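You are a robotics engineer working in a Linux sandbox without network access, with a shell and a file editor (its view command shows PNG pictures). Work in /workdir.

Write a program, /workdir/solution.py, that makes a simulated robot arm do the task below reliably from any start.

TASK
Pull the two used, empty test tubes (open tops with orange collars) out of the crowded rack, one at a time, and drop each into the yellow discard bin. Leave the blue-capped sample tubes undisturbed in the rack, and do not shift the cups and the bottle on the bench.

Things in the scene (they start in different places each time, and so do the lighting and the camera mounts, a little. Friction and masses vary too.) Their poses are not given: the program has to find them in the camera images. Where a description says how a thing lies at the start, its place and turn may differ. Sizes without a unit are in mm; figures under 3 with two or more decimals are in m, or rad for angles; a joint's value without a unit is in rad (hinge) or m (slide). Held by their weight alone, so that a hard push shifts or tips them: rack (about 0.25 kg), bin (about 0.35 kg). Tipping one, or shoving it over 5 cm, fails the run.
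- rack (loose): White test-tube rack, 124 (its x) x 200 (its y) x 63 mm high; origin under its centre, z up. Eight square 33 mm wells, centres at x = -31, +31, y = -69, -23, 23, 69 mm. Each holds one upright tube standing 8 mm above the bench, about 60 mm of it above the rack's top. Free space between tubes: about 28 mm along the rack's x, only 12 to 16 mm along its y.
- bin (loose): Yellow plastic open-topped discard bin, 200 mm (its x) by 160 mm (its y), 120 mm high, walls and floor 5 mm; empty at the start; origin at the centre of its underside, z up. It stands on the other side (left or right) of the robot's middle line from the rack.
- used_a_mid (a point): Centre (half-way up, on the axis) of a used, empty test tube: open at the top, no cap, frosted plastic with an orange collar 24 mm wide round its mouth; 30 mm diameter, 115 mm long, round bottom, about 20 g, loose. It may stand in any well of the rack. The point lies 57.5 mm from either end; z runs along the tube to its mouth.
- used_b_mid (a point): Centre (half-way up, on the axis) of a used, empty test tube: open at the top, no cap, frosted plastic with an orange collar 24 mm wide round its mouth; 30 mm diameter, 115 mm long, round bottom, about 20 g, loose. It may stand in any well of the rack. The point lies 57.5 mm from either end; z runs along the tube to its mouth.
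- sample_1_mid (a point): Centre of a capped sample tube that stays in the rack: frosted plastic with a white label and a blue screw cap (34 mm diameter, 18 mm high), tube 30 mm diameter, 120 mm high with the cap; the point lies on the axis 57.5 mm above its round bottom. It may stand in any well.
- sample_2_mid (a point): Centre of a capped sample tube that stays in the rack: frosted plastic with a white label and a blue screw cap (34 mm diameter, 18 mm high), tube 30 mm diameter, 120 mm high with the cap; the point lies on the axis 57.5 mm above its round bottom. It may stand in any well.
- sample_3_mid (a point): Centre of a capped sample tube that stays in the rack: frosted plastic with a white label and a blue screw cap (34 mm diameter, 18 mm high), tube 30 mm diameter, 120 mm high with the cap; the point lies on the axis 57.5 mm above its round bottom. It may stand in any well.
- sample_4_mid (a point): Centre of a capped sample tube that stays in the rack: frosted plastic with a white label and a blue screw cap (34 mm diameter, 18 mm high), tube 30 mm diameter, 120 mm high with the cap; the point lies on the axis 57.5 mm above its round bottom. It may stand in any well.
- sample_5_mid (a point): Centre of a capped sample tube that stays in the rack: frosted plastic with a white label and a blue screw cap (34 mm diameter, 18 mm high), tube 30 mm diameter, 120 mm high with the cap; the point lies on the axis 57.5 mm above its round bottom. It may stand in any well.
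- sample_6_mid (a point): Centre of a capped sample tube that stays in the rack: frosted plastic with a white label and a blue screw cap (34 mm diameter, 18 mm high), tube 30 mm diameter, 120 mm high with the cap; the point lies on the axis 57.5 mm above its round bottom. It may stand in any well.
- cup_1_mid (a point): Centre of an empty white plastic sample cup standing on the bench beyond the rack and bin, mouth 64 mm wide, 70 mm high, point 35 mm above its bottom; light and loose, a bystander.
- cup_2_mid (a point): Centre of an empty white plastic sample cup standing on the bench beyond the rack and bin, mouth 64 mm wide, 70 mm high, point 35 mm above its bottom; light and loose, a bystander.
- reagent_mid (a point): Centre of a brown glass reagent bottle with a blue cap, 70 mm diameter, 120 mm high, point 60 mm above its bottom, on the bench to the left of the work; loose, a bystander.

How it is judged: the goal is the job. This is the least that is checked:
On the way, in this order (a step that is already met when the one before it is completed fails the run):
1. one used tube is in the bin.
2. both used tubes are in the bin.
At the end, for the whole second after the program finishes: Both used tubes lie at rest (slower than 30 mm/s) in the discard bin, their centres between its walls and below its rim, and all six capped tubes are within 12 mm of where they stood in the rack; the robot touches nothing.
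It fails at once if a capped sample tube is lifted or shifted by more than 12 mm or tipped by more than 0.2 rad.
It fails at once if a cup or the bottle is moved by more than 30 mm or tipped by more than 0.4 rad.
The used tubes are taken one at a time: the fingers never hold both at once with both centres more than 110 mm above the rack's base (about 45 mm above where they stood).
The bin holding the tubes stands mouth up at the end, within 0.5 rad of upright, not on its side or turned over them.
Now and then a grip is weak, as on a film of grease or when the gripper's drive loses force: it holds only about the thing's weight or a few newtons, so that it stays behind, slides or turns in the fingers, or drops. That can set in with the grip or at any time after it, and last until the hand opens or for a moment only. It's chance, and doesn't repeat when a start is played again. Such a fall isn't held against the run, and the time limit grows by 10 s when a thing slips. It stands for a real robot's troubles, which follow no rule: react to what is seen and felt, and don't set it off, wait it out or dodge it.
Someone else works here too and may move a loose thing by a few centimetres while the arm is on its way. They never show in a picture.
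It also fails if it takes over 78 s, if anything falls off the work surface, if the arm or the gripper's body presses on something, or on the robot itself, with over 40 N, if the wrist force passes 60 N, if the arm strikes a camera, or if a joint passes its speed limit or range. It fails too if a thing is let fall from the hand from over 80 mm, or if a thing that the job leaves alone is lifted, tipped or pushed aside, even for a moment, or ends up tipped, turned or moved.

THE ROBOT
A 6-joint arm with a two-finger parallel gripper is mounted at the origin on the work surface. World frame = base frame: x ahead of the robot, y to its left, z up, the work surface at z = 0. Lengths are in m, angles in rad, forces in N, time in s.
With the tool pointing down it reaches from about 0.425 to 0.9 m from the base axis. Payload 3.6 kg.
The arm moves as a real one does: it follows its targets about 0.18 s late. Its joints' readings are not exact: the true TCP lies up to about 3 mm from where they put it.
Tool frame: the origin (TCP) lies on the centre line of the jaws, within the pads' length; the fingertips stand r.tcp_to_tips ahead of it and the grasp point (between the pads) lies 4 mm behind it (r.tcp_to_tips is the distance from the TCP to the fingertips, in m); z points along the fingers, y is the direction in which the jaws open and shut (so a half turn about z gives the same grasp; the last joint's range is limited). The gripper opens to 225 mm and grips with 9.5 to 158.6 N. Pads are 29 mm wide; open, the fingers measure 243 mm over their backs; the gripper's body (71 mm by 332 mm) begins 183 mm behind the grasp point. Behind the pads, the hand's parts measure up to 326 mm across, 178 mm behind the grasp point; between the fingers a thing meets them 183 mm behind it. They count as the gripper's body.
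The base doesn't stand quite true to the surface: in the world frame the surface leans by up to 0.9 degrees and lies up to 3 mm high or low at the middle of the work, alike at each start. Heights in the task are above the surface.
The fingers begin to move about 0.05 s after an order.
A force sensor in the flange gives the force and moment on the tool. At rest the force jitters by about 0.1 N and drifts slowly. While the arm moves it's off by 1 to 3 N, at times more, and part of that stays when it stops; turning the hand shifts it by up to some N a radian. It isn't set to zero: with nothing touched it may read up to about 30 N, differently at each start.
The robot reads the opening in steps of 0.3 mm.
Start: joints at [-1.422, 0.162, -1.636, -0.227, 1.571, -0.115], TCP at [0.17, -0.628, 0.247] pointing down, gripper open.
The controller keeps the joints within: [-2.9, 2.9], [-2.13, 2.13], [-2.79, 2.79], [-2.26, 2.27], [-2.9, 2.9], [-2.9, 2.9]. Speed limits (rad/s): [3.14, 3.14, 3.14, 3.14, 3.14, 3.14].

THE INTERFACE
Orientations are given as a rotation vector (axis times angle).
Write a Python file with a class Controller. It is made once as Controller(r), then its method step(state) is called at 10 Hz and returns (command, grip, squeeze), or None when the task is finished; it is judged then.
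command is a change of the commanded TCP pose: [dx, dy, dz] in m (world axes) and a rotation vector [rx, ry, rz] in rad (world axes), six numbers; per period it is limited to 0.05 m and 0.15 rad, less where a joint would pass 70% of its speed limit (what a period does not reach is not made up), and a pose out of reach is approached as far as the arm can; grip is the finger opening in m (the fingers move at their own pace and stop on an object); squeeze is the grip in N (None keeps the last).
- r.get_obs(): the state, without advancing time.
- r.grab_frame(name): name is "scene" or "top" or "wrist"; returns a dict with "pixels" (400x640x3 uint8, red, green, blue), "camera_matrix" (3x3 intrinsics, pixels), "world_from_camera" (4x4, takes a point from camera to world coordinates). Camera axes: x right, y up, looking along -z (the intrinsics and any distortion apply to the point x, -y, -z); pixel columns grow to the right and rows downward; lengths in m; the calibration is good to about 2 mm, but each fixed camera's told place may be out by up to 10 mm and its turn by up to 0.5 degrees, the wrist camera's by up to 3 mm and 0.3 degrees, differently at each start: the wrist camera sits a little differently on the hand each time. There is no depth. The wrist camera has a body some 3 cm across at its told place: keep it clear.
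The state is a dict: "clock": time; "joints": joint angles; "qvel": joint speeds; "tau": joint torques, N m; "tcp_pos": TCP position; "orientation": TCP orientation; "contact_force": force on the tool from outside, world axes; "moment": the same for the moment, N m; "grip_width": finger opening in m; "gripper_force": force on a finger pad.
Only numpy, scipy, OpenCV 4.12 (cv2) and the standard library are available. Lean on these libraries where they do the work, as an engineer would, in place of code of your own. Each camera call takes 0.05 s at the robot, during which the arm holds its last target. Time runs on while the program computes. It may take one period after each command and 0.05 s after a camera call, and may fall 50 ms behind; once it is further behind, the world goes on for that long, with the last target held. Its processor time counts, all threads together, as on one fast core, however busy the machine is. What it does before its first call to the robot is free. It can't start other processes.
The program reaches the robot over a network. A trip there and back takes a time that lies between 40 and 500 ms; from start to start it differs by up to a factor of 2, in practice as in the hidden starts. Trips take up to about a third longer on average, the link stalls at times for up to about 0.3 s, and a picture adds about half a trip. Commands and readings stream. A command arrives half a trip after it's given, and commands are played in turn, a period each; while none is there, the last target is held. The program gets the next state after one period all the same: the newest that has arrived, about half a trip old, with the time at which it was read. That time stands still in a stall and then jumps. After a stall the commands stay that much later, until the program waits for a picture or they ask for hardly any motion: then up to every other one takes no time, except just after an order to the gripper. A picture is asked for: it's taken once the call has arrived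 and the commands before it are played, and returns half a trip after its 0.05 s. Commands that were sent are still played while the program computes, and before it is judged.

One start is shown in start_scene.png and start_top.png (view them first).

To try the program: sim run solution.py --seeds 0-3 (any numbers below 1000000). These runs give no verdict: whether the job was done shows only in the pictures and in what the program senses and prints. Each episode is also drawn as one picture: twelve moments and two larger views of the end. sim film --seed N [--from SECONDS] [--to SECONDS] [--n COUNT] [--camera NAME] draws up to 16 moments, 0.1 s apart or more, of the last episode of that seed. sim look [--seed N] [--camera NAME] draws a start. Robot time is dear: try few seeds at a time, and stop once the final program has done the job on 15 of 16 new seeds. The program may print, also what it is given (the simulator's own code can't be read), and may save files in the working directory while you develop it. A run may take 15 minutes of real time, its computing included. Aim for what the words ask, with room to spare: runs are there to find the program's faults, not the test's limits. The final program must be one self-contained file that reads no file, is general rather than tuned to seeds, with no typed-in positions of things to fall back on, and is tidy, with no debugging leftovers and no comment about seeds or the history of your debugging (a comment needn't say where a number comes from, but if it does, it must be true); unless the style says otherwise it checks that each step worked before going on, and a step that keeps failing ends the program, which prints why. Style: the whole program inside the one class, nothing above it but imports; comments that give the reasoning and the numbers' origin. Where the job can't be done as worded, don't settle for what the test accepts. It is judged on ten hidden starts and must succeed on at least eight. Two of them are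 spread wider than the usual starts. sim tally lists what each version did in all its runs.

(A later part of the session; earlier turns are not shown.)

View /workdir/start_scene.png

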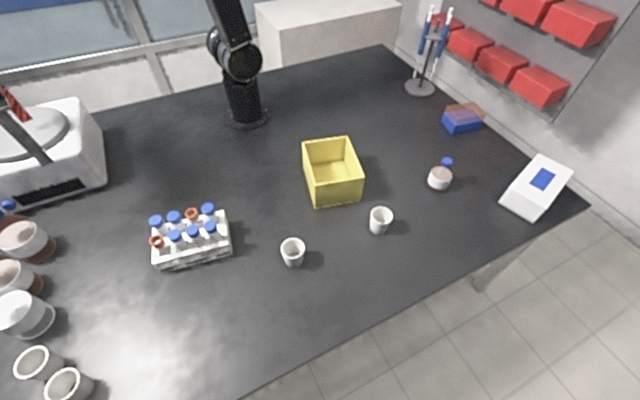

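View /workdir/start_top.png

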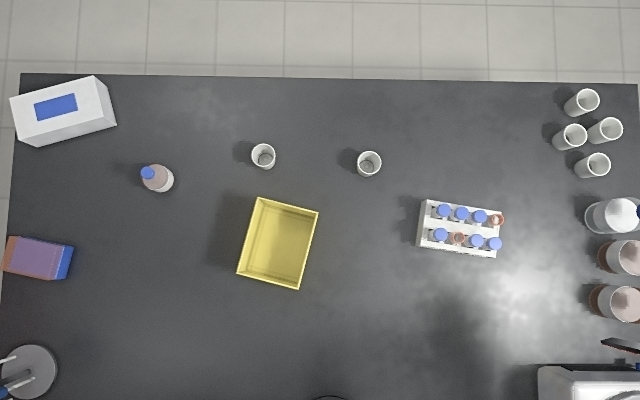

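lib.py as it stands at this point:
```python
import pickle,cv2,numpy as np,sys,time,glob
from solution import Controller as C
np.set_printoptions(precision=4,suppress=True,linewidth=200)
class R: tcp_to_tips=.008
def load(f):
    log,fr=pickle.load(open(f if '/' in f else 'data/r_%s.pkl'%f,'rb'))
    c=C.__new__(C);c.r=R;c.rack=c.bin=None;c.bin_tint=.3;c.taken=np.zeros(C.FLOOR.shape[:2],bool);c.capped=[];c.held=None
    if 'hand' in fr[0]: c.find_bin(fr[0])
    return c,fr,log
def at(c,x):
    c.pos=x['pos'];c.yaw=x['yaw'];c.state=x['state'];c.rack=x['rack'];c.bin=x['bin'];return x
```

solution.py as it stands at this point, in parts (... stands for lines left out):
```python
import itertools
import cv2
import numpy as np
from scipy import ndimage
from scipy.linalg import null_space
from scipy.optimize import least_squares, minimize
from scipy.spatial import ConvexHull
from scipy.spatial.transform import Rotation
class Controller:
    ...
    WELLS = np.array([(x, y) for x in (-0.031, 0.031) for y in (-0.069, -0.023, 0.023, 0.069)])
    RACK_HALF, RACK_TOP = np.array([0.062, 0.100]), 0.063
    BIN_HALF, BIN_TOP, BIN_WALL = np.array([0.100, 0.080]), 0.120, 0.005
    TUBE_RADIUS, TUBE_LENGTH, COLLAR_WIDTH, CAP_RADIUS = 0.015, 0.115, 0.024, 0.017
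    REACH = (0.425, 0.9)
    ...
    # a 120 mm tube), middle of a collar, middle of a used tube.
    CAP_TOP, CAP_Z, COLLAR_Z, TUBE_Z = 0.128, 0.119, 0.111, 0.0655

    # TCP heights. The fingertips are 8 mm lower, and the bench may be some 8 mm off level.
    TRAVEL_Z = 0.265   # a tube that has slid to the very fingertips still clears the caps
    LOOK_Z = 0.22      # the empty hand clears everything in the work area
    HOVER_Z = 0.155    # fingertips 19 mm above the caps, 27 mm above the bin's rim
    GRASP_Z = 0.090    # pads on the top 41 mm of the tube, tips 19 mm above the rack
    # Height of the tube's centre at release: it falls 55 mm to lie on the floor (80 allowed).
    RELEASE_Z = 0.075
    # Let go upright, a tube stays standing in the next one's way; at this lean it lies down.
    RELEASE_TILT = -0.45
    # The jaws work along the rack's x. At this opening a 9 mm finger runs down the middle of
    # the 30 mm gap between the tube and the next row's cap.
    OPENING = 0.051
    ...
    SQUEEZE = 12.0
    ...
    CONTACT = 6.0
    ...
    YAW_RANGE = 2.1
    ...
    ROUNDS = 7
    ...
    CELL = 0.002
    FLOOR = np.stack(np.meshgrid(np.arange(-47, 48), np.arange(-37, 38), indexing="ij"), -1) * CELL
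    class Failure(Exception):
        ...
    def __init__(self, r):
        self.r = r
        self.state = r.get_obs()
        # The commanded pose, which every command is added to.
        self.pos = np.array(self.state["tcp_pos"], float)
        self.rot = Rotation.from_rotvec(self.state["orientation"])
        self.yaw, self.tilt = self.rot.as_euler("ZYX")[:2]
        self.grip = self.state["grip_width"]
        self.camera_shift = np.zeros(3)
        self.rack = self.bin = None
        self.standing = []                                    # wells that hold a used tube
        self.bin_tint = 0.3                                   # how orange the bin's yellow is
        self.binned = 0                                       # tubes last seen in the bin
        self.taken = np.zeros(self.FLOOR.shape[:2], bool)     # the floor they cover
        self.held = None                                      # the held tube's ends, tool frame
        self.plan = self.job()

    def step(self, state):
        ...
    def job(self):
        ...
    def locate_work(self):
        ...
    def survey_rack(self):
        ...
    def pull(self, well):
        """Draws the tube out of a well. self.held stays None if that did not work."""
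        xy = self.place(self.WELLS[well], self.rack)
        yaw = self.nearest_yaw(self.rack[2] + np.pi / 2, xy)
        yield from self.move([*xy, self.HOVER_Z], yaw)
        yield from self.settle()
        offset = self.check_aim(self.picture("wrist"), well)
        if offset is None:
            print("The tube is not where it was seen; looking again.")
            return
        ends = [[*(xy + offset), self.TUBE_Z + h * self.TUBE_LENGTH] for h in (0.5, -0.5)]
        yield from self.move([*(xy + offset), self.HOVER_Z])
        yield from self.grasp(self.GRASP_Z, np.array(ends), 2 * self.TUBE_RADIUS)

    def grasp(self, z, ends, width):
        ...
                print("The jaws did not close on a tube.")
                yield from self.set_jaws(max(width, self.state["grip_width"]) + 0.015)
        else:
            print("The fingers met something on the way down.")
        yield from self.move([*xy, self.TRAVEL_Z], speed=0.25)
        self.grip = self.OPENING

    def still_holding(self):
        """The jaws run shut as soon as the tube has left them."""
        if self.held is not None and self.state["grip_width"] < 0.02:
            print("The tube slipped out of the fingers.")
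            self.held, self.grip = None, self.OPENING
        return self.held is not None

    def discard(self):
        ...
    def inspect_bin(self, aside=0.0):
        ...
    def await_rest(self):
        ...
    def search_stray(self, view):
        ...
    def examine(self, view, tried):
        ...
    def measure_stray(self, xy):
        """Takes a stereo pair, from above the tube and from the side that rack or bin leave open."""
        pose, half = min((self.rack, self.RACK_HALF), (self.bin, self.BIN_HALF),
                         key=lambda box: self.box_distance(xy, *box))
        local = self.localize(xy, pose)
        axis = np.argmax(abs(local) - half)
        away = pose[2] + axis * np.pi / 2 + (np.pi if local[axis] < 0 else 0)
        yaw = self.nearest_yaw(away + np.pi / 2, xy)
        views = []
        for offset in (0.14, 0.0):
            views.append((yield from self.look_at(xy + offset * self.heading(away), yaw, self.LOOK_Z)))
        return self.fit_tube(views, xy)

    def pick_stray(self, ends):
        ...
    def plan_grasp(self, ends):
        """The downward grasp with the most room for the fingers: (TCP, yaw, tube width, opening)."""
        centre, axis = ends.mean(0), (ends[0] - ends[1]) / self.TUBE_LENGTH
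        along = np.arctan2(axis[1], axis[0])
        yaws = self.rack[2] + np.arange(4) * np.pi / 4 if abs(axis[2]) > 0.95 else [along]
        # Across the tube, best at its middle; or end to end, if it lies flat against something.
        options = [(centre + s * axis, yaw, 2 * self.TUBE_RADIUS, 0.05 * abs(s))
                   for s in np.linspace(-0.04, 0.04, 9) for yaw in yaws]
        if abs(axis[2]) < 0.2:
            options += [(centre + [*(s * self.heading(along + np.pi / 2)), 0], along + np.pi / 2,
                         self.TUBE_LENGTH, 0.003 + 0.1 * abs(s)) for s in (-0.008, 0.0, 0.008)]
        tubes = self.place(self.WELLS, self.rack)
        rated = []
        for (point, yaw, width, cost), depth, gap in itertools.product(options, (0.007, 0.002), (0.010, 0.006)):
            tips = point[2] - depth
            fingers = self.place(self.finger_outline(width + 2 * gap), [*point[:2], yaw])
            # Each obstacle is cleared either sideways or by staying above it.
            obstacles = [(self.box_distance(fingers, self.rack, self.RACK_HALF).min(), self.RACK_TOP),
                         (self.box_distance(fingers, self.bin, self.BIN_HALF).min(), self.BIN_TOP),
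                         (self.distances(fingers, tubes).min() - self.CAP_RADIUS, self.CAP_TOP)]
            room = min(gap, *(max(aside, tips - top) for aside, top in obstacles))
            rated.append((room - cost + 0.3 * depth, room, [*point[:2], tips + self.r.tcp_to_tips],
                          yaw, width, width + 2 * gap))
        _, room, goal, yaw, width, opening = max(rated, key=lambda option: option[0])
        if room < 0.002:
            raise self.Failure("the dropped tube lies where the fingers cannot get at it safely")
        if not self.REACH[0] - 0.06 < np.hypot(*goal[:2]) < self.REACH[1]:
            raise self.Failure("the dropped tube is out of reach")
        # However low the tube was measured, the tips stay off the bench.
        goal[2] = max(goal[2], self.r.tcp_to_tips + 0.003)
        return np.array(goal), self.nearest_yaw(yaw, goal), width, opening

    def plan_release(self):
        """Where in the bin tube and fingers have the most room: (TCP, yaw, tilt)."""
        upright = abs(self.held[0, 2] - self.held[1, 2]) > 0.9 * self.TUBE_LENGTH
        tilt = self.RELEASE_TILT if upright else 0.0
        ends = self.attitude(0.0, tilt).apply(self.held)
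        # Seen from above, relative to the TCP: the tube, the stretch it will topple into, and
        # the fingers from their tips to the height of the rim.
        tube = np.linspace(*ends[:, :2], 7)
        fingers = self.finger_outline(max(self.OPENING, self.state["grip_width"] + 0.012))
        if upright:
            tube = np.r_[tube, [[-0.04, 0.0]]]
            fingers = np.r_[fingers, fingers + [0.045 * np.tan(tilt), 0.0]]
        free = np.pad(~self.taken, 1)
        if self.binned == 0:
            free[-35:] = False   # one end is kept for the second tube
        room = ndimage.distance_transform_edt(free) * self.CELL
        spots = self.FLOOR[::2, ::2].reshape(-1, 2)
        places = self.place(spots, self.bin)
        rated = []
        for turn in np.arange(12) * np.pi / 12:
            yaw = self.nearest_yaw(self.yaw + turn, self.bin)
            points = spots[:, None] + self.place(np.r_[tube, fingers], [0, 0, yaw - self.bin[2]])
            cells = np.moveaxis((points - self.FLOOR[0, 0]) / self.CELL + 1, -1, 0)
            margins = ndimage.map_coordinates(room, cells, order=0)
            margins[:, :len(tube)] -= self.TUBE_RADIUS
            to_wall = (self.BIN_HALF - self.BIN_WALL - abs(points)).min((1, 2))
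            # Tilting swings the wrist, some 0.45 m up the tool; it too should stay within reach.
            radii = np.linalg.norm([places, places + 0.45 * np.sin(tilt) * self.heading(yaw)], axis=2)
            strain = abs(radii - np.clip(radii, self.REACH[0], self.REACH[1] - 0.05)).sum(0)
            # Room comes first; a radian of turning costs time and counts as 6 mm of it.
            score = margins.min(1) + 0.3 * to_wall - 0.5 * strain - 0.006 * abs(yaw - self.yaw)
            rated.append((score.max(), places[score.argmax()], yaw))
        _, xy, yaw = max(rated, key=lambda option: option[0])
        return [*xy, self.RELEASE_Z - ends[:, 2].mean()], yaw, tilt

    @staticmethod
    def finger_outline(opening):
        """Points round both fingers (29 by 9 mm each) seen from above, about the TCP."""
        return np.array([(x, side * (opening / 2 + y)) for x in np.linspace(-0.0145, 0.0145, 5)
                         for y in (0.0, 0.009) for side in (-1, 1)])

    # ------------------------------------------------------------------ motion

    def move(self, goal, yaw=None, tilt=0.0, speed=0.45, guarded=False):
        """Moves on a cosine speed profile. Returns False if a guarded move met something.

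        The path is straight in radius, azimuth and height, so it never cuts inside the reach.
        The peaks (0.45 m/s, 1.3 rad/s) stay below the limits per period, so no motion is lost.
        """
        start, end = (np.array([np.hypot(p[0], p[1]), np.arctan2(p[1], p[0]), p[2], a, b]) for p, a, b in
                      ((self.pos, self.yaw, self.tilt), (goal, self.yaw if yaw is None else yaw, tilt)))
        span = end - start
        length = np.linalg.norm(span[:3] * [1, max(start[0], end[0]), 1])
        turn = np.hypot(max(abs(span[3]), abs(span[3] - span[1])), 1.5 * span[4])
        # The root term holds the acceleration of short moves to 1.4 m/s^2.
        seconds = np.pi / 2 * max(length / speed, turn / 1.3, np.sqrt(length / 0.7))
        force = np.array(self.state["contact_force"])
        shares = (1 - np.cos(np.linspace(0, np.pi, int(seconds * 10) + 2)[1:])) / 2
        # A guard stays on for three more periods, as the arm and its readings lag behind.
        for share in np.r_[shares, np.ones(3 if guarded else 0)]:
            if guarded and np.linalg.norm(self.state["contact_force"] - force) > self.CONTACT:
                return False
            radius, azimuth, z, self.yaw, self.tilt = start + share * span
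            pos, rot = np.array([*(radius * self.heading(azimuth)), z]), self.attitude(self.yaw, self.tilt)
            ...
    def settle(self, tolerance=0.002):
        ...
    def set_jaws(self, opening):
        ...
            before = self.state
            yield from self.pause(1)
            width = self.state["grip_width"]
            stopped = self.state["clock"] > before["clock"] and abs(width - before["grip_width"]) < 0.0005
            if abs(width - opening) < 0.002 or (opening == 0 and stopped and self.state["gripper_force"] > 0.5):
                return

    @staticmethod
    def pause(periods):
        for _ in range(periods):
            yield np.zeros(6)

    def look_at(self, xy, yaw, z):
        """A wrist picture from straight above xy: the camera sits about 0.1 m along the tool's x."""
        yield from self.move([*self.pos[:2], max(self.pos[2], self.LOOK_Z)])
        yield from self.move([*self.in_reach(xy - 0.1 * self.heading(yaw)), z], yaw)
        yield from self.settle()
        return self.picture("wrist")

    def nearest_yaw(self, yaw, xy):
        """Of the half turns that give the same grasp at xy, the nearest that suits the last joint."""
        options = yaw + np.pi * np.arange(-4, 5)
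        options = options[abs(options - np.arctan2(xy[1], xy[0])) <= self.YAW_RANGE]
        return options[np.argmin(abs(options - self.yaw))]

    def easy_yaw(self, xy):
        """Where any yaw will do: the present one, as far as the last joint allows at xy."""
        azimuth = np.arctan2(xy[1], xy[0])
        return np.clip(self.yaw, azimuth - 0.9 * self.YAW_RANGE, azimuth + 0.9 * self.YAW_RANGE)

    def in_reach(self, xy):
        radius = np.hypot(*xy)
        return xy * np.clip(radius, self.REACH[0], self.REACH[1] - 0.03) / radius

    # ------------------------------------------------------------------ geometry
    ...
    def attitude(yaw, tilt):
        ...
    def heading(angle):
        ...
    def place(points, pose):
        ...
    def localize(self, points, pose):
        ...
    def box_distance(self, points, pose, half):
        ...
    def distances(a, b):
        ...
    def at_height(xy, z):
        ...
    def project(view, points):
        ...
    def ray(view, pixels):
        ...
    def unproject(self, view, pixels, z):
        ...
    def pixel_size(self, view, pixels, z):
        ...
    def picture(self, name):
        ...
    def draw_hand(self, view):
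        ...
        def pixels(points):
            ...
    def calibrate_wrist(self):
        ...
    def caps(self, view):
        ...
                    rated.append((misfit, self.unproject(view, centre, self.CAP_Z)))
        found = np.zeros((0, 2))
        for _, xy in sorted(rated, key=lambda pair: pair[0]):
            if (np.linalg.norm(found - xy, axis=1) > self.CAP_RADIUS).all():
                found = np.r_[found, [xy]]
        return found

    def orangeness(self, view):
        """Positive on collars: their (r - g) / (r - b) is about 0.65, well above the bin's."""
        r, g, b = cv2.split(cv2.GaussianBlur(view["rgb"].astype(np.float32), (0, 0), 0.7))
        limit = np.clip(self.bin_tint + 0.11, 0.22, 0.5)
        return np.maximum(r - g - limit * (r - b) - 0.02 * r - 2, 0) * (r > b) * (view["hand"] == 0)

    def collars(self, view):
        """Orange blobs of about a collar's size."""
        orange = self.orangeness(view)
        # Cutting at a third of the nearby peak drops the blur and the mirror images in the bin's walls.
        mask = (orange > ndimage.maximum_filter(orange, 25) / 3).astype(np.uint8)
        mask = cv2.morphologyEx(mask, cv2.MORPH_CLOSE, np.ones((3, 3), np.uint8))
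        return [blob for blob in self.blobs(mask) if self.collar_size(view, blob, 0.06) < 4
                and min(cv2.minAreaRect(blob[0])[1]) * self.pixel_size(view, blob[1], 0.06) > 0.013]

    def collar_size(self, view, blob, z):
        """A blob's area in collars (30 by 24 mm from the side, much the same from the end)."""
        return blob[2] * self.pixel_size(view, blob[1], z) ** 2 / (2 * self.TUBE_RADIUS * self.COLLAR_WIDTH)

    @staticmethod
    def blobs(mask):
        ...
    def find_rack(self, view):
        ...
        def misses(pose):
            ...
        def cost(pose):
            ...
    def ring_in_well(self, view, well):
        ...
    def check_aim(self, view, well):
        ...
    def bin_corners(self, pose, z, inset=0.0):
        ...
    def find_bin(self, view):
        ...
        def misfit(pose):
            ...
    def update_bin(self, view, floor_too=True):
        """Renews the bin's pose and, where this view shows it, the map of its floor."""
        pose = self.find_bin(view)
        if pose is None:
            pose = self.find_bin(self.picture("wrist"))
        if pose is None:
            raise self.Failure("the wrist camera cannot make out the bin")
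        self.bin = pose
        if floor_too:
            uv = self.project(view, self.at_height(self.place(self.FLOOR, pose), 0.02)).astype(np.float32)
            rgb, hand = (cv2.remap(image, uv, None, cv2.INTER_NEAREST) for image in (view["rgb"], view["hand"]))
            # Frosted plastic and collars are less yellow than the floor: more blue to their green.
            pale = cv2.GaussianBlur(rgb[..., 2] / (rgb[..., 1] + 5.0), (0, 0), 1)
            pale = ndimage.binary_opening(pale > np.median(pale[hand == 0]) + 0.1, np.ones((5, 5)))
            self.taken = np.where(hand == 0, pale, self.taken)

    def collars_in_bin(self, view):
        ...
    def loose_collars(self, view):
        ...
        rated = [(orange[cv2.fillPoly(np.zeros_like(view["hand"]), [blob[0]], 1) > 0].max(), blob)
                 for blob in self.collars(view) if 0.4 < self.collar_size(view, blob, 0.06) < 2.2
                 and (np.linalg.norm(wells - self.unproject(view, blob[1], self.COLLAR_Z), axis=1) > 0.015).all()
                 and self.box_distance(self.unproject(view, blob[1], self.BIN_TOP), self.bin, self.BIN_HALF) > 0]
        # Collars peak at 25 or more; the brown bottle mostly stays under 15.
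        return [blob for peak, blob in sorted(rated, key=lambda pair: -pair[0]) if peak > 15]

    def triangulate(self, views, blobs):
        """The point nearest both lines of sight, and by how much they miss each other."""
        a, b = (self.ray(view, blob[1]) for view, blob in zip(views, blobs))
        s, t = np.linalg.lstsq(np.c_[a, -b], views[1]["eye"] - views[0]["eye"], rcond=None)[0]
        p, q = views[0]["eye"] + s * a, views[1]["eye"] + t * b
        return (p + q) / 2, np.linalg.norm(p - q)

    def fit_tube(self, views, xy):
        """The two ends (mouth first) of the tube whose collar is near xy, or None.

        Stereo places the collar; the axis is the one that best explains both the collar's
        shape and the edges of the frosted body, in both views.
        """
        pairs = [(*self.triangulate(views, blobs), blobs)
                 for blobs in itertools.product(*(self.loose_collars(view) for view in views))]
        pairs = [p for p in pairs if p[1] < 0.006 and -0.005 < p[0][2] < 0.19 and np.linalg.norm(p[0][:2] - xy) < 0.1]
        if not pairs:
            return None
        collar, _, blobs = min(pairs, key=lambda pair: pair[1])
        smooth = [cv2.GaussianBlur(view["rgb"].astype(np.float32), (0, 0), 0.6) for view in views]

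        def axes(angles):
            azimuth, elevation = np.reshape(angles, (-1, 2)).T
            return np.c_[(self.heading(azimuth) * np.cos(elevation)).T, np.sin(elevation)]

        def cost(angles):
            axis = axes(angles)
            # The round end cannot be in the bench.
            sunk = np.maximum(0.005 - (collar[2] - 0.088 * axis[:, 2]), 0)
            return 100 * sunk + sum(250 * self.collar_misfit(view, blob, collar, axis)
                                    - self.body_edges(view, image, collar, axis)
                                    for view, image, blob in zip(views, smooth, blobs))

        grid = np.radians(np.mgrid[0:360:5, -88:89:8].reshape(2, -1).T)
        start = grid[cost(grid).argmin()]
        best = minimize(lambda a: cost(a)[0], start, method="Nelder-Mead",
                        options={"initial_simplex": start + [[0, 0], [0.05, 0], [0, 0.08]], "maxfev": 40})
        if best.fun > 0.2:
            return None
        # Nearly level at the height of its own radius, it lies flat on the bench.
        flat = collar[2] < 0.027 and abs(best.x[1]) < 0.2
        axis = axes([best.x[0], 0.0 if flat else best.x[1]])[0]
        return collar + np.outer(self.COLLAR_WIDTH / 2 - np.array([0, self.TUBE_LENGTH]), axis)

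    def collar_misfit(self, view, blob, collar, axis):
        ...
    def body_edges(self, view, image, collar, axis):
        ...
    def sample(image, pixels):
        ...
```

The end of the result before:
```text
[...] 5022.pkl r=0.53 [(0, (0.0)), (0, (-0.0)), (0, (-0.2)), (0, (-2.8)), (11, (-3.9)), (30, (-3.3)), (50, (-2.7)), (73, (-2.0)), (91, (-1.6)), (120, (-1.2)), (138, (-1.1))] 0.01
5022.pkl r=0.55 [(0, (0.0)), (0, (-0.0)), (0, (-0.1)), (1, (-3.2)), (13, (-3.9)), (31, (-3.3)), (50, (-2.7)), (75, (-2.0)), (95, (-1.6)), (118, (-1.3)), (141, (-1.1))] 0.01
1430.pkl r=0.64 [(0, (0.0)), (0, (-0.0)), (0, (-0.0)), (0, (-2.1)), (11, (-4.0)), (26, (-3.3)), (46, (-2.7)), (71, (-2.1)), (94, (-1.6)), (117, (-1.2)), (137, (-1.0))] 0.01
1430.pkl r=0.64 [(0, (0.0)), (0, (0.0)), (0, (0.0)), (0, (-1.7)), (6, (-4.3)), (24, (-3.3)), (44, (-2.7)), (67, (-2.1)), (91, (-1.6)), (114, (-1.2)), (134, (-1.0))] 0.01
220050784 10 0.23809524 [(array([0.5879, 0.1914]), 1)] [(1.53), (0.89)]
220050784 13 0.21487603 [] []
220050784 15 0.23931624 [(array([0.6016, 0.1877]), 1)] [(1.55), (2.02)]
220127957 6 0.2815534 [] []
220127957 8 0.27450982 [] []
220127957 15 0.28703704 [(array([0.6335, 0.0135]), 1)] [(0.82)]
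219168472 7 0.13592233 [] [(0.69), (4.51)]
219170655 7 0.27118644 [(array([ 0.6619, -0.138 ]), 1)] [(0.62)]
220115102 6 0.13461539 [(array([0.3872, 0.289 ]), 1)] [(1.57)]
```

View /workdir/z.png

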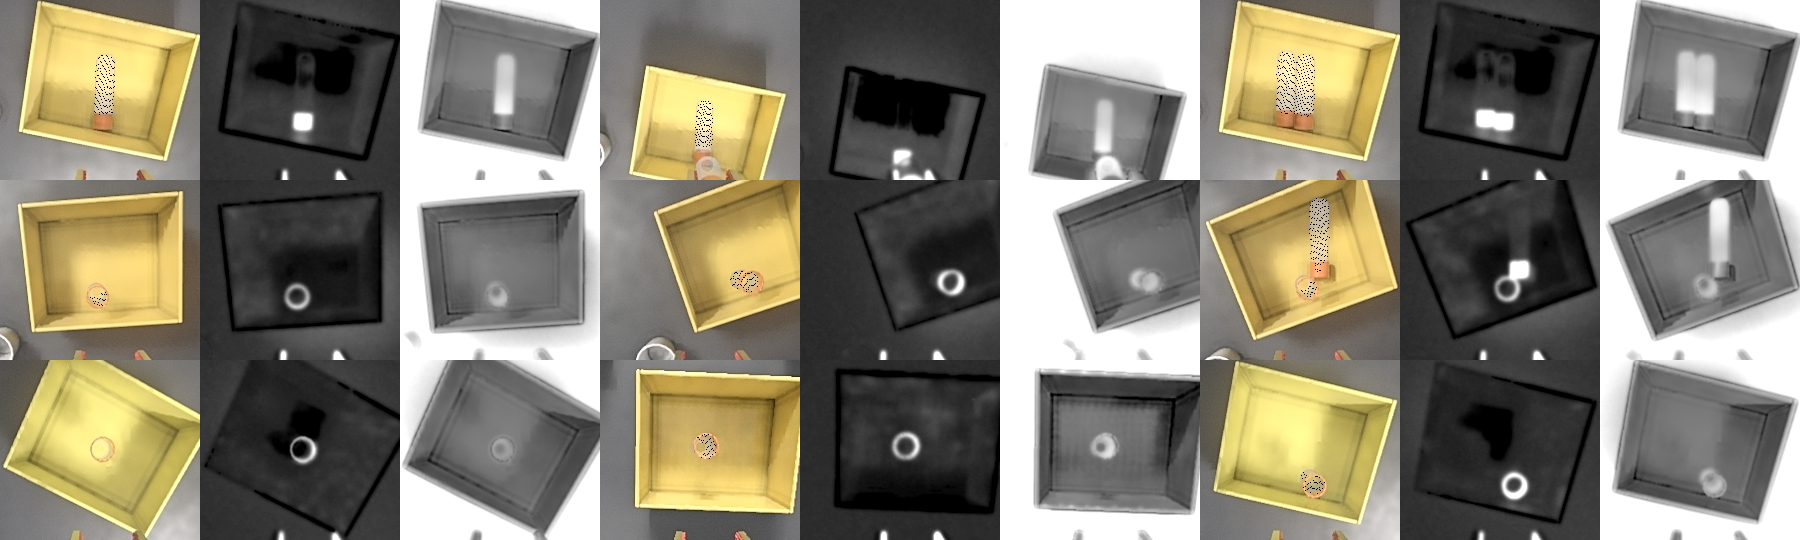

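```bash
cd /workdir; python3 - <<'E'
s=open('solution.py').read()
def rep(a,b):
    global s
    assert s.count(a)==1,a
    s=s.replace(a,b)
def between(a,b,new):
    global s
    i=s.index(a);j=s.index(b,i) if b else len(s)
    s=s[:i]+new+s[j:]
rep("GRASP_Z = 0.090    # pads on the top 41 mm of the tube, tips 19 mm above the rack","GRASP_Z = 0.092    # pads on the top 39 mm of the tube, tips 21 mm above the rack")
between("        yield from self.grasp(self.GRASP_Z","    def still_holding",'''        self.emptied.append(xy)
        # When the arm turns from going down to going up, the hand swerves 4 mm towards the base
        # for a moment, and a held tube would drag the rack along. So it goes 6 mm too deep and
        # turns with the jaws still open.
        yield from self.grasp(self.GRASP_Z, np.array(ends), 2 * self.TUBE_RADIUS, dip=0.006)

    def grasp(self, z, ends, width, dip=0.0):
        """Goes straight down to z, grips a tube that is `width` across the jaws, and lifts it."""
        xy = self.pos[:2]
        if (yield from self.move([*xy, z - dip], speed=0.08, guarded=True)):
            yield from self.move([*xy, z])
            yield from self.pause(4 if dip else 0)
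            yield from self.settle(tolerance=0.0012 if dip else 0.002)
            if (yield from self.close_on(width)):
                self.held = self.rot.inv().apply(ends - self.pos)
        else:
            print("The fingers met something on the way down.")
        yield from self.move([*xy, self.TRAVEL_Z], speed=0.25)
        if not self.still_holding():
            self.grip = self.OPENING

    def close_on(self, width):
        """Closes the jaws, twice if need be. They open again unless they press firmly on that width."""
        opening = self.grip
        for _ in range(2):
            yield from self.set_jaws(0.0)
            yield from self.pause(1)
            if abs(self.state["grip_width"] - width) < 0.006 and self.state["gripper_force"] > self.SQUEEZE / 2:
                return True
            print("The jaws have no firm hold on a tube.")
            yield from self.set_jaws(opening)
        return False

''')
rep('''        self.bin_tint = 0.3 ''','''        self.emptied = []                                     # places of the wells pulled from
        self.bin_tint = 0.3 ''')
rep('''        tubes = self.place(self.WELLS, self.rack)
''','''        tubes = np.array([xy for w, xy in enumerate(self.place(self.WELLS, self.rack)) if w in self.standing
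                          or all(np.hypot(*(xy - gap)) > 0.01 for gap in self.emptied)])
''')
rep('np.linspace(-0.04, 0.04, 9)','np.linspace(-0.045, 0.045, 19)')
between("        yaw = self.nearest_yaw(away","        return self.fit_tube",'''        # Near the limits of the reach the second picture may have to be taken from another side.
        for bearing in away + np.radians([0, 45, -45, 90, -90]):
            yaw = self.nearest_yaw(bearing + np.pi / 2, xy)
            spots = [xy + 0.14 * self.heading(bearing), xy]
            if np.hypot(*np.subtract(*(self.vantage(spot, yaw) for spot in spots))) > 0.11:
                break
        views = []
        for spot in spots:
            views.append((yield from self.look_at(spot, yaw, self.LOOK_Z)))
''')
rep('''        """A wrist picture from straight above xy: the camera sits about 0.1 m along the tool's x."""''','''        """A wrist picture from above xy."""''')
rep('self.in_reach(xy - 0.1 * self.heading(yaw)), z]','self.vantage(xy, yaw), z]')
rep('''    def nearest_yaw(self''','''    def vantage(self, xy, yaw):
        """Where the TCP puts the wrist camera, about 0.1 m along the tool's x, above xy."""
        return self.in_reach(xy - 0.1 * self.heading(yaw))

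    def nearest_yaw(self''')
rep('abs(best.x[1]) < 0.2','abs(best.x[1]) < 0.35')
rep('room = ndimage.distance_transform_edt(free) * self.CELL','room = (ndimage.distance_transform_edt(free) - ndimage.distance_transform_edt(~free)) * self.CELL')
rep('''            margins[:, :len(tube)] -= self.TUBE_RADIUS
            to_wall = (self.BIN_HALF - self.BIN_WALL - abs(points)).min((1, 2))
''','''            margins[:, :len(tube)] -= self.TUBE_RADIUS
            margins[:, len(tube):] += self.TUBE_RADIUS   # the fingers stay above a lying tube
            to_wall = (self.BIN_HALF - self.BIN_WALL - abs(points)).min((1, 2))
''')
rep('order=0)\n            margins','order=0, mode="nearest")\n            margins')
rep('score = margins.min(1) + 0.3','score = np.minimum(margins.min(1), to_wall) + 0.3')
between('    def orangeness','    def collar_size','''    @staticmethod
    def orangeness(view, tint=0.3):
        """How much redder each pixel is than a yellow of this tint, less 7 levels for shading.

        The tint is (r - g) / (r - b): about 0.65 for a collar, 0.05 to 0.35 for the bin.
        """
        r, g, b = cv2.split(cv2.GaussianBlur(view["rgb"].astype(np.float32), (0, 0), 0.7))
        return np.maximum(r - g - tint * (r - b) - 7, 0) * (r > b) * (view["hand"] == 0)

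    def collars(self, view, tint=0.3, window=25):
        """Orange blobs of about a collar's size."""
        orange = self.orangeness(view, tint)
        # Cutting at a third of the nearby peak drops the blur and the mirror images in the bin's walls.
        mask = (orange > ndimage.maximum_filter(orange, window) / 3).astype(np.uint8)
        mask = cv2.morphologyEx(mask, cv2.MORPH_CLOSE, np.ones((3, 3), np.uint8))
        return [blob for blob in self.blobs(mask) if self.collar_size(view, blob, 0.06) < 5
                and min(cv2.minAreaRect(blob[0])[1]) * self.pixel_size(view, blob[1], 0.06) > 0.013]

    def peak(self, view, blob, tint=0.3):
        inside = cv2.fillPoly(np.zeros_like(view["hand"]), [blob[0]], 1) > 0
        return self.orangeness(view, tint)[inside].max()

''')
between('            rgb, hand = (cv2.remap','    def triangulate','''            rgb, hand, orange = (cv2.remap(image, uv, None, cv2.INTER_NEAREST) for image in
                                 (view["rgb"], view["hand"], self.orangeness(view, self.bin_tint)))
            # Frosted plastic is paler than the floor: it has more blue to its green.
            pale = cv2.GaussianBlur(rgb[..., 2] / (rgb[..., 1] + 5.0), (0, 0), 1)
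            pale = ndimage.binary_opening(pale > np.median(pale[hand == 0]) + 0.1, np.ones((5, 5)))
            self.taken = np.where(hand == 0, pale | (orange > 8), self.taken)

    def collars_in_bin(self, view):
        """(place, count) of the orange blobs within the rim. One over 52 mm long is two collars."""
        found = []
        # The small window keeps a standing tube's faint ring beside a lying tube's strong collar.
        for blob in self.collars(view, self.bin_tint, window=7):
            inside = self.box_distance(self.unproject(view, blob[1], self.BIN_TOP), self.bin, self.BIN_HALF) < 0
            if inside and self.collar_size(view, blob, 0.02) > 0.4 and self.peak(view, blob, self.bin_tint) > 10:
                length = max(cv2.minAreaRect(blob[0])[1]) * self.pixel_size(view, blob[1], 0.02)
                found.append((self.unproject(view, blob[1], 0.02), 2 if length > 0.052 else 1))
        return found

    def loose_collars(self, view):
        """Collar-like blobs that are neither in a well nor in the bin, the most orange first."""
        wells = self.place(self.WELLS[self.standing], self.rack)
        rated = [(self.peak(view, blob), blob)
                 for blob in self.collars(view) if 0.4 < self.collar_size(view, blob, 0.06) < 2.2
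                 and (np.linalg.norm(wells - self.unproject(view, blob[1], self.COLLAR_Z), axis=1) > 0.015).all()
                 and self.box_distance(self.unproject(view, blob[1], self.BIN_TOP), self.bin, self.BIN_HALF) > 0]
        # Collars peak at 25 or more; the brown bottle mostly stays under 15.
        return [blob for peak, blob in sorted(rated, key=lambda pair: -pair[0]) if peak > 15]

''')
open('solution.py','w').write(s)
E
cat > an10.py <<'E'
from lib import *
for f in sorted(glob.glob('data/r_*.pkl')):
    c,fr,log=load(f);out=[]
    for i,x in enumerate(fr):
        at(c,x)
        if 'hand' not in x: x['hand']=np.zeros((400,640),np.uint8);x['hand'][218:]=1
        if i and abs(x['pos'][2]-.21)<.011 and x['bin'] is not None and np.hypot(*(x['eye'][:2]-x['bin'][:2]))<.08:
            c.bin=c.find_bin(x)
            out.append((i,sum(n for _,n in c.collars_in_bin(x)),[(round(max(cv2.minAreaRect(b[0])[1])*c.pixel_size(x,b[1],.02)*1e3),round(c.peak(x,b,c.bin_tint))) for b in c.collars(x,c.bin_tint,7) if c.box_distance(c.unproject(x,b[1],.12),c.bin,c.BIN_HALF)<0]))
    print(f[-13:],out)
c,fr,log=load('220008734');at(c,fr[8]);c.standing=[w for w in range(8) if c.ring_in_well(fr[6],w) is not None]
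c.emptied=[fr[3]['pos'][:2]];e=c.fit_tube(fr[7:9],np.array([.571,-.127]));print(e);print(c.plan_grasp(e))
E
python3 an10.py
```

```text
219167561.pkl [(7, 1, [(41, 16)]), (8, 1, [(41, 16)]), (9, 1, [(41, 15)]), (15, 2, [(44, 34), (32, 38)]), (16, 2, [(43, 34), (32, 38)]), (17, 2, [(43, 34), (32, 38)])]
219168472.pkl [(7, 1, [(39, 20)]), (8, 1, [(38, 16)]), (9, 1, [(39, 16)]), (15, 3, [(31, 54), (59, 54)]), (16, 3, [(31, 54), (57, 53)]), (17, 3, [(31, 54), (58, 54)])]
219170008.pkl [(7, 1, [(41, 26)]), (8, 1, [(41, 26)]), (9, 1, [(41, 26)]), (15, 2, [(31, 43), (31, 45)]), (16, 2, [(31, 43), (33, 45)]), (17, 2, [(31, 43), (31, 45)])]
219170655.pkl [(7, 1, [(39, 19)]), (8, 1, [(41, 21)]), (9, 1, [(39, 21)]), (15, 3, [(31, 39), (31, 30), (26, 11)]), (16, 3, [(31, 39), (29, 31), (26, 11)]), (17, 3, [(31, 39), (29, 31), (26, 11)])]
219485051.pkl []
219493818.pkl [(6, 1, [(44, 43)]), (11, 2, [(39, 42), (41, 44)]), (12, 2, [(39, 42), (42, 44)]), (13, 2, [(39, 41), (44, 43)])]
219495006.pkl [(6, 1, [(42, 47)]), (11, 2, [(42, 47), (39, 36)]), (12, 2, [(44, 47), (39, 36)]), (13, 2, [(44, 48), (39, 36)])]
219496264.pkl [(6, 1, [(31, 43)]), (11, 2, [(70, 42)]), (12, 2, [(70, 42)]), (13, 2, [(69, 42)])]
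219589586.pkl [(5, 0, []), (10, 1, [(47, 47)]), (15, 2, [(29, 34), (51, 48)]), (16, 2, [(31, 35), (50, 48)]), (17, 2, [(31, 36), (50, 48)])]
219591583.pkl [(5, 0, []), (11, 1, [(30, 41)]), (16, 2, [(33, 45), (31, 38)]), (17, 2, [(34, 45), (31, 38)]), (18, 2, [(32, 45), (31, 38)])]
219593486.pkl [(5, 0, []), (12, 1, [(28, 29)]), (17, 2, [(29, 32), (30, 29)]), (18, 2, [(29, 32), (30, 28)]), (19, 2, [(29, 33), (30, 29)])]
219598614.pkl [(5, 0, []), (11, 1, [(30, 55)]), (16, 2, [(33, 38), (32, 55)]), (17, 2, [(33, 37), (32, 55)]), (18, 2, [(33, 37), (32, 55)])]
219960915.pkl [(6, 1, [(29, 37)]), (11, 2, [(29, 37), (29, 37)]), (12, 2, [(29, 37), (29, 37)]), (13, 2, [(29, 37), (29, 37)])]
219960930.pkl [(6, 1, [(46, 52)]), (11, 2, [(46, 54), (46, 51)]), (12, 2, [(46, 54), (46, 51)]), (13, 2, [(47, 54), (46, 50)])]
219965022.pkl [(6, 1, [(37, 42)]), (11, 2, [(80, 42)]), (12, 2, [(81, 42)]), (13, 2, [(81, 42)])]
219971430.pkl [(6, 1, [(31, 54)]), (11, 2, [(70, 57)]), (13, 2, [(69, 56)]), (14, 2, [(69, 56)]), (15, 2, [(70, 56)])]
220008734.pkl [(5, 0, [])]
220039264.pkl [(5, 0, []), (7, 0, []), (14, 1, [(48, 62)]), (16, 2, [(58, 60)])]
220050784.pkl [(5, 0, []), (10, 1, [(31, 37)]), (15, 2, [(62, 38)]), (17, 2, [(63, 38)])]
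220071823.pkl [(5, 0, []), (7, 0, []), (12, 0, []), (18, 1, [(31, 70)]), (23, 2, [(31, 63), (32, 71)]), (24, 2, [(31, 63), (32, 70)]), (25, 2, [(44, 64), (32, 70)])]
220115102.pkl [(6, 1, [(42, 35)]), (11, 2, [(41, 34), (29, 48)]), (12, 2, [(42, 34), (29, 50)]), (13, 2, [(42, 35), (29, 50)])]
220127957.pkl [(6, 1, [(39, 14)]), (15, 2, [(73, 40)])]
[[ 0.5875 -0.1327  0.1439]
 [ 0.5004 -0.1048  0.0743]]
(array([ 0.5212, -0.1115,  0.0919]), np.float64(-0.30988418103898435), 0.03, 0.05)
```

```bash
cd /workdir; python3 - <<'E'
s=open('solution.py').read()
s=s.replace('def collars(self, view, tint=0.3, window=25)','def collars(self, view, tint=0.3)').replace('orange, window) / 3','orange, 25) / 3').replace(', window=7)',')')
s=s.replace("        # The small window keeps a standing tube's faint ring beside a lying tube's strong collar.\n","")
s=s.replace('self.peak(view, blob, self.bin_tint) > 10','self.peak(view, blob, self.bin_tint) > 8')
open('solution.py','w').write(s)
E
sed -i 's/c.bin_tint,7)/c.bin_tint)/' an10.py; python3 an10.py
cat > an11.py <<'E'
from lib import *
for f in sorted(glob.glob('data/r_*.pkl')):
    c,fr,log=load(f);out=[]
    if 'hand' not in fr[0]: continue
    for i,x in enumerate(fr):
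        at(c,x)
        if i>1 and x['pos'][2]>.2 and x['state']['grip_width']>.04:
            c.standing=[w for w in range(8) if c.ring_in_well(x,w) is not None]
            out+=[(i,tuple(c.unproject(x,b[1],.04).round(2).tolist()),round(c.peak(x,b))) for b in c.loose_collars(x)]
    print(f[-13:],out)
E
python3 an11.py
```

```text
219167561.pkl [(7, 1, [(39, 16)]), (8, 1, [(39, 16)]), (9, 1, [(41, 15)]), (15, 2, [(29, 34), (31, 38)]), (16, 2, [(28, 34), (31, 38)]), (17, 2, [(28, 34), (31, 38)])]
219168472.pkl [(7, 1, [(38, 20)]), (8, 1, [(39, 16)]), (9, 1, [(39, 16)]), (15, 2, [(29, 54), (31, 54)]), (16, 2, [(29, 54), (31, 53)]), (17, 2, [(29, 54), (31, 54)])]
219170008.pkl [(7, 1, [(41, 26)]), (8, 1, [(41, 26)]), (9, 1, [(41, 26)]), (15, 2, [(30, 43), (30, 45)]), (16, 2, [(29, 43), (30, 45)]), (17, 2, [(29, 43), (30, 45)])]
219170655.pkl [(7, 1, [(39, 19)]), (8, 1, [(41, 21)]), (9, 1, [(39, 21)]), (15, 2, [(31, 39), (29, 30)]), (16, 2, [(31, 39), (29, 31)]), (17, 2, [(31, 39), (29, 31)])]
219485051.pkl []
219493818.pkl [(6, 1, [(29, 43)]), (11, 2, [(28, 42), (29, 44)]), (12, 2, [(29, 42), (28, 44)]), (13, 2, [(29, 41), (28, 43)])]
219495006.pkl [(6, 1, [(39, 47)]), (11, 2, [(37, 47), (28, 36)]), (12, 2, [(37, 47), (28, 36)]), (13, 2, [(37, 48), (28, 36)])]
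219496264.pkl [(6, 1, [(31, 43)]), (11, 2, [(69, 42)]), (12, 2, [(69, 42)]), (13, 2, [(68, 42)])]
219589586.pkl [(5, 0, []), (10, 1, [(29, 47)]), (15, 2, [(29, 34), (31, 48)]), (16, 2, [(29, 35), (31, 48)]), (17, 2, [(29, 36), (31, 48)])]
219591583.pkl [(5, 0, []), (11, 1, [(30, 41)]), (16, 2, [(31, 45), (30, 38)]), (17, 2, [(32, 45), (30, 38)]), (18, 2, [(31, 45), (30, 38)])]
219593486.pkl [(5, 0, []), (12, 1, [(27, 29)]), (17, 2, [(29, 32), (29, 29)]), (18, 2, [(29, 32), (30, 28)]), (19, 2, [(29, 33), (29, 29)])]
219598614.pkl [(5, 0, []), (11, 1, [(30, 55)]), (16, 2, [(31, 38), (31, 55)]), (17, 2, [(31, 37), (31, 55)]), (18, 2, [(31, 37), (31, 55)])]
219960915.pkl [(6, 1, [(29, 37)]), (11, 2, [(29, 37), (28, 37)]), (12, 2, [(28, 37), (28, 37)]), (13, 2, [(28, 37), (28, 37)])]
219960930.pkl [(6, 1, [(29, 52)]), (11, 2, [(29, 54), (29, 51)]), (12, 2, [(29, 54), (29, 51)]), (13, 2, [(29, 54), (29, 50)])]
219965022.pkl [(6, 1, [(31, 42)]), (11, 2, [(30, 33), (29, 42)]), (12, 2, [(30, 33), (31, 42)]), (13, 2, [(30, 33), (31, 42)])]
219971430.pkl [(6, 1, [(31, 54)]), (11, 2, [(69, 57)]), (13, 2, [(69, 56)]), (14, 2, [(69, 56)]), (15, 2, [(68, 56)])]
220008734.pkl [(5, 0, [])]
220039264.pkl [(5, 0, []), (7, 0, []), (14, 1, [(30, 62)]), (16, 1, [(31, 60)])]
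220050784.pkl [(5, 0, []), (10, 1, [(28, 37)]), (15, 2, [(61, 38)]), (17, 2, [(61, 38)])]
220071823.pkl [(5, 0, []), (7, 0, []), (12, 0, []), (18, 1, [(30, 70)]), (23, 2, [(29, 63), (32, 71)]), (24, 2, [(29, 63), (32, 70)]), (25, 2, [(29, 64), (32, 70)])]
220115102.pkl [(6, 1, [(42, 35)]), (11, 2, [(41, 34), (29, 48)]), (12, 2, [(42, 34), (29, 50)]), (13, 2, [(42, 35), (29, 50)])]
220127957.pkl [(6, 1, [(39, 14)]), (15, 2, [(72, 40)])]
[[ 0.5875 -0.1327  0.1439]
 [ 0.5004 -0.1048  0.0743]]
(array([ 0.5212, -0.1115,  0.0919]), np.float64(-0.30988418103898435), 0.03, 0.05)
219485051.pkl []
219493818.pkl []
219495006.pkl []
219496264.pkl []
219589586.pkl []
219591583.pkl [(5, (0.52, 0.02), 37), (6, (0.52, 0.03), 36), (7, (0.52, 0.04), 36), (8, (0.52, 0.03), 36)]
219593486.pkl [(5, (0.6, -0.02), 43), (6, (0.59, -0.04), 36), (7, (0.59, -0.04), 37), (8, (0.59, -0.03), 40)]
219598614.pkl [(6, (0.53, -0.16), 28), (7, (0.53, -0.17), 27), (8, (0.53, -0.17), 27)]
219960915.pkl []
219960930.pkl []
219965022.pkl []
219971430.pkl []
220008734.pkl [(6, (0.57, -0.13), 45), (7, (0.61, -0.12), 42), (8, (0.58, -0.14), 44)]
220039264.pkl []
220050784.pkl []
220071823.pkl [(5, (0.42, -0.08), 48), (7, (0.42, -0.08), 44), (8, (0.41, -0.07), 45), (9, (0.41, -0.07), 45), (12, (0.42, -0.08), 44), (13, (0.4, -0.07), 45), (14, (0.41, -0.07), 45)]
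220115102.pkl [(2, (0.62, -0.34), 29), (2, (0.66, -0.26), 20)]
220127957.pkl []
```

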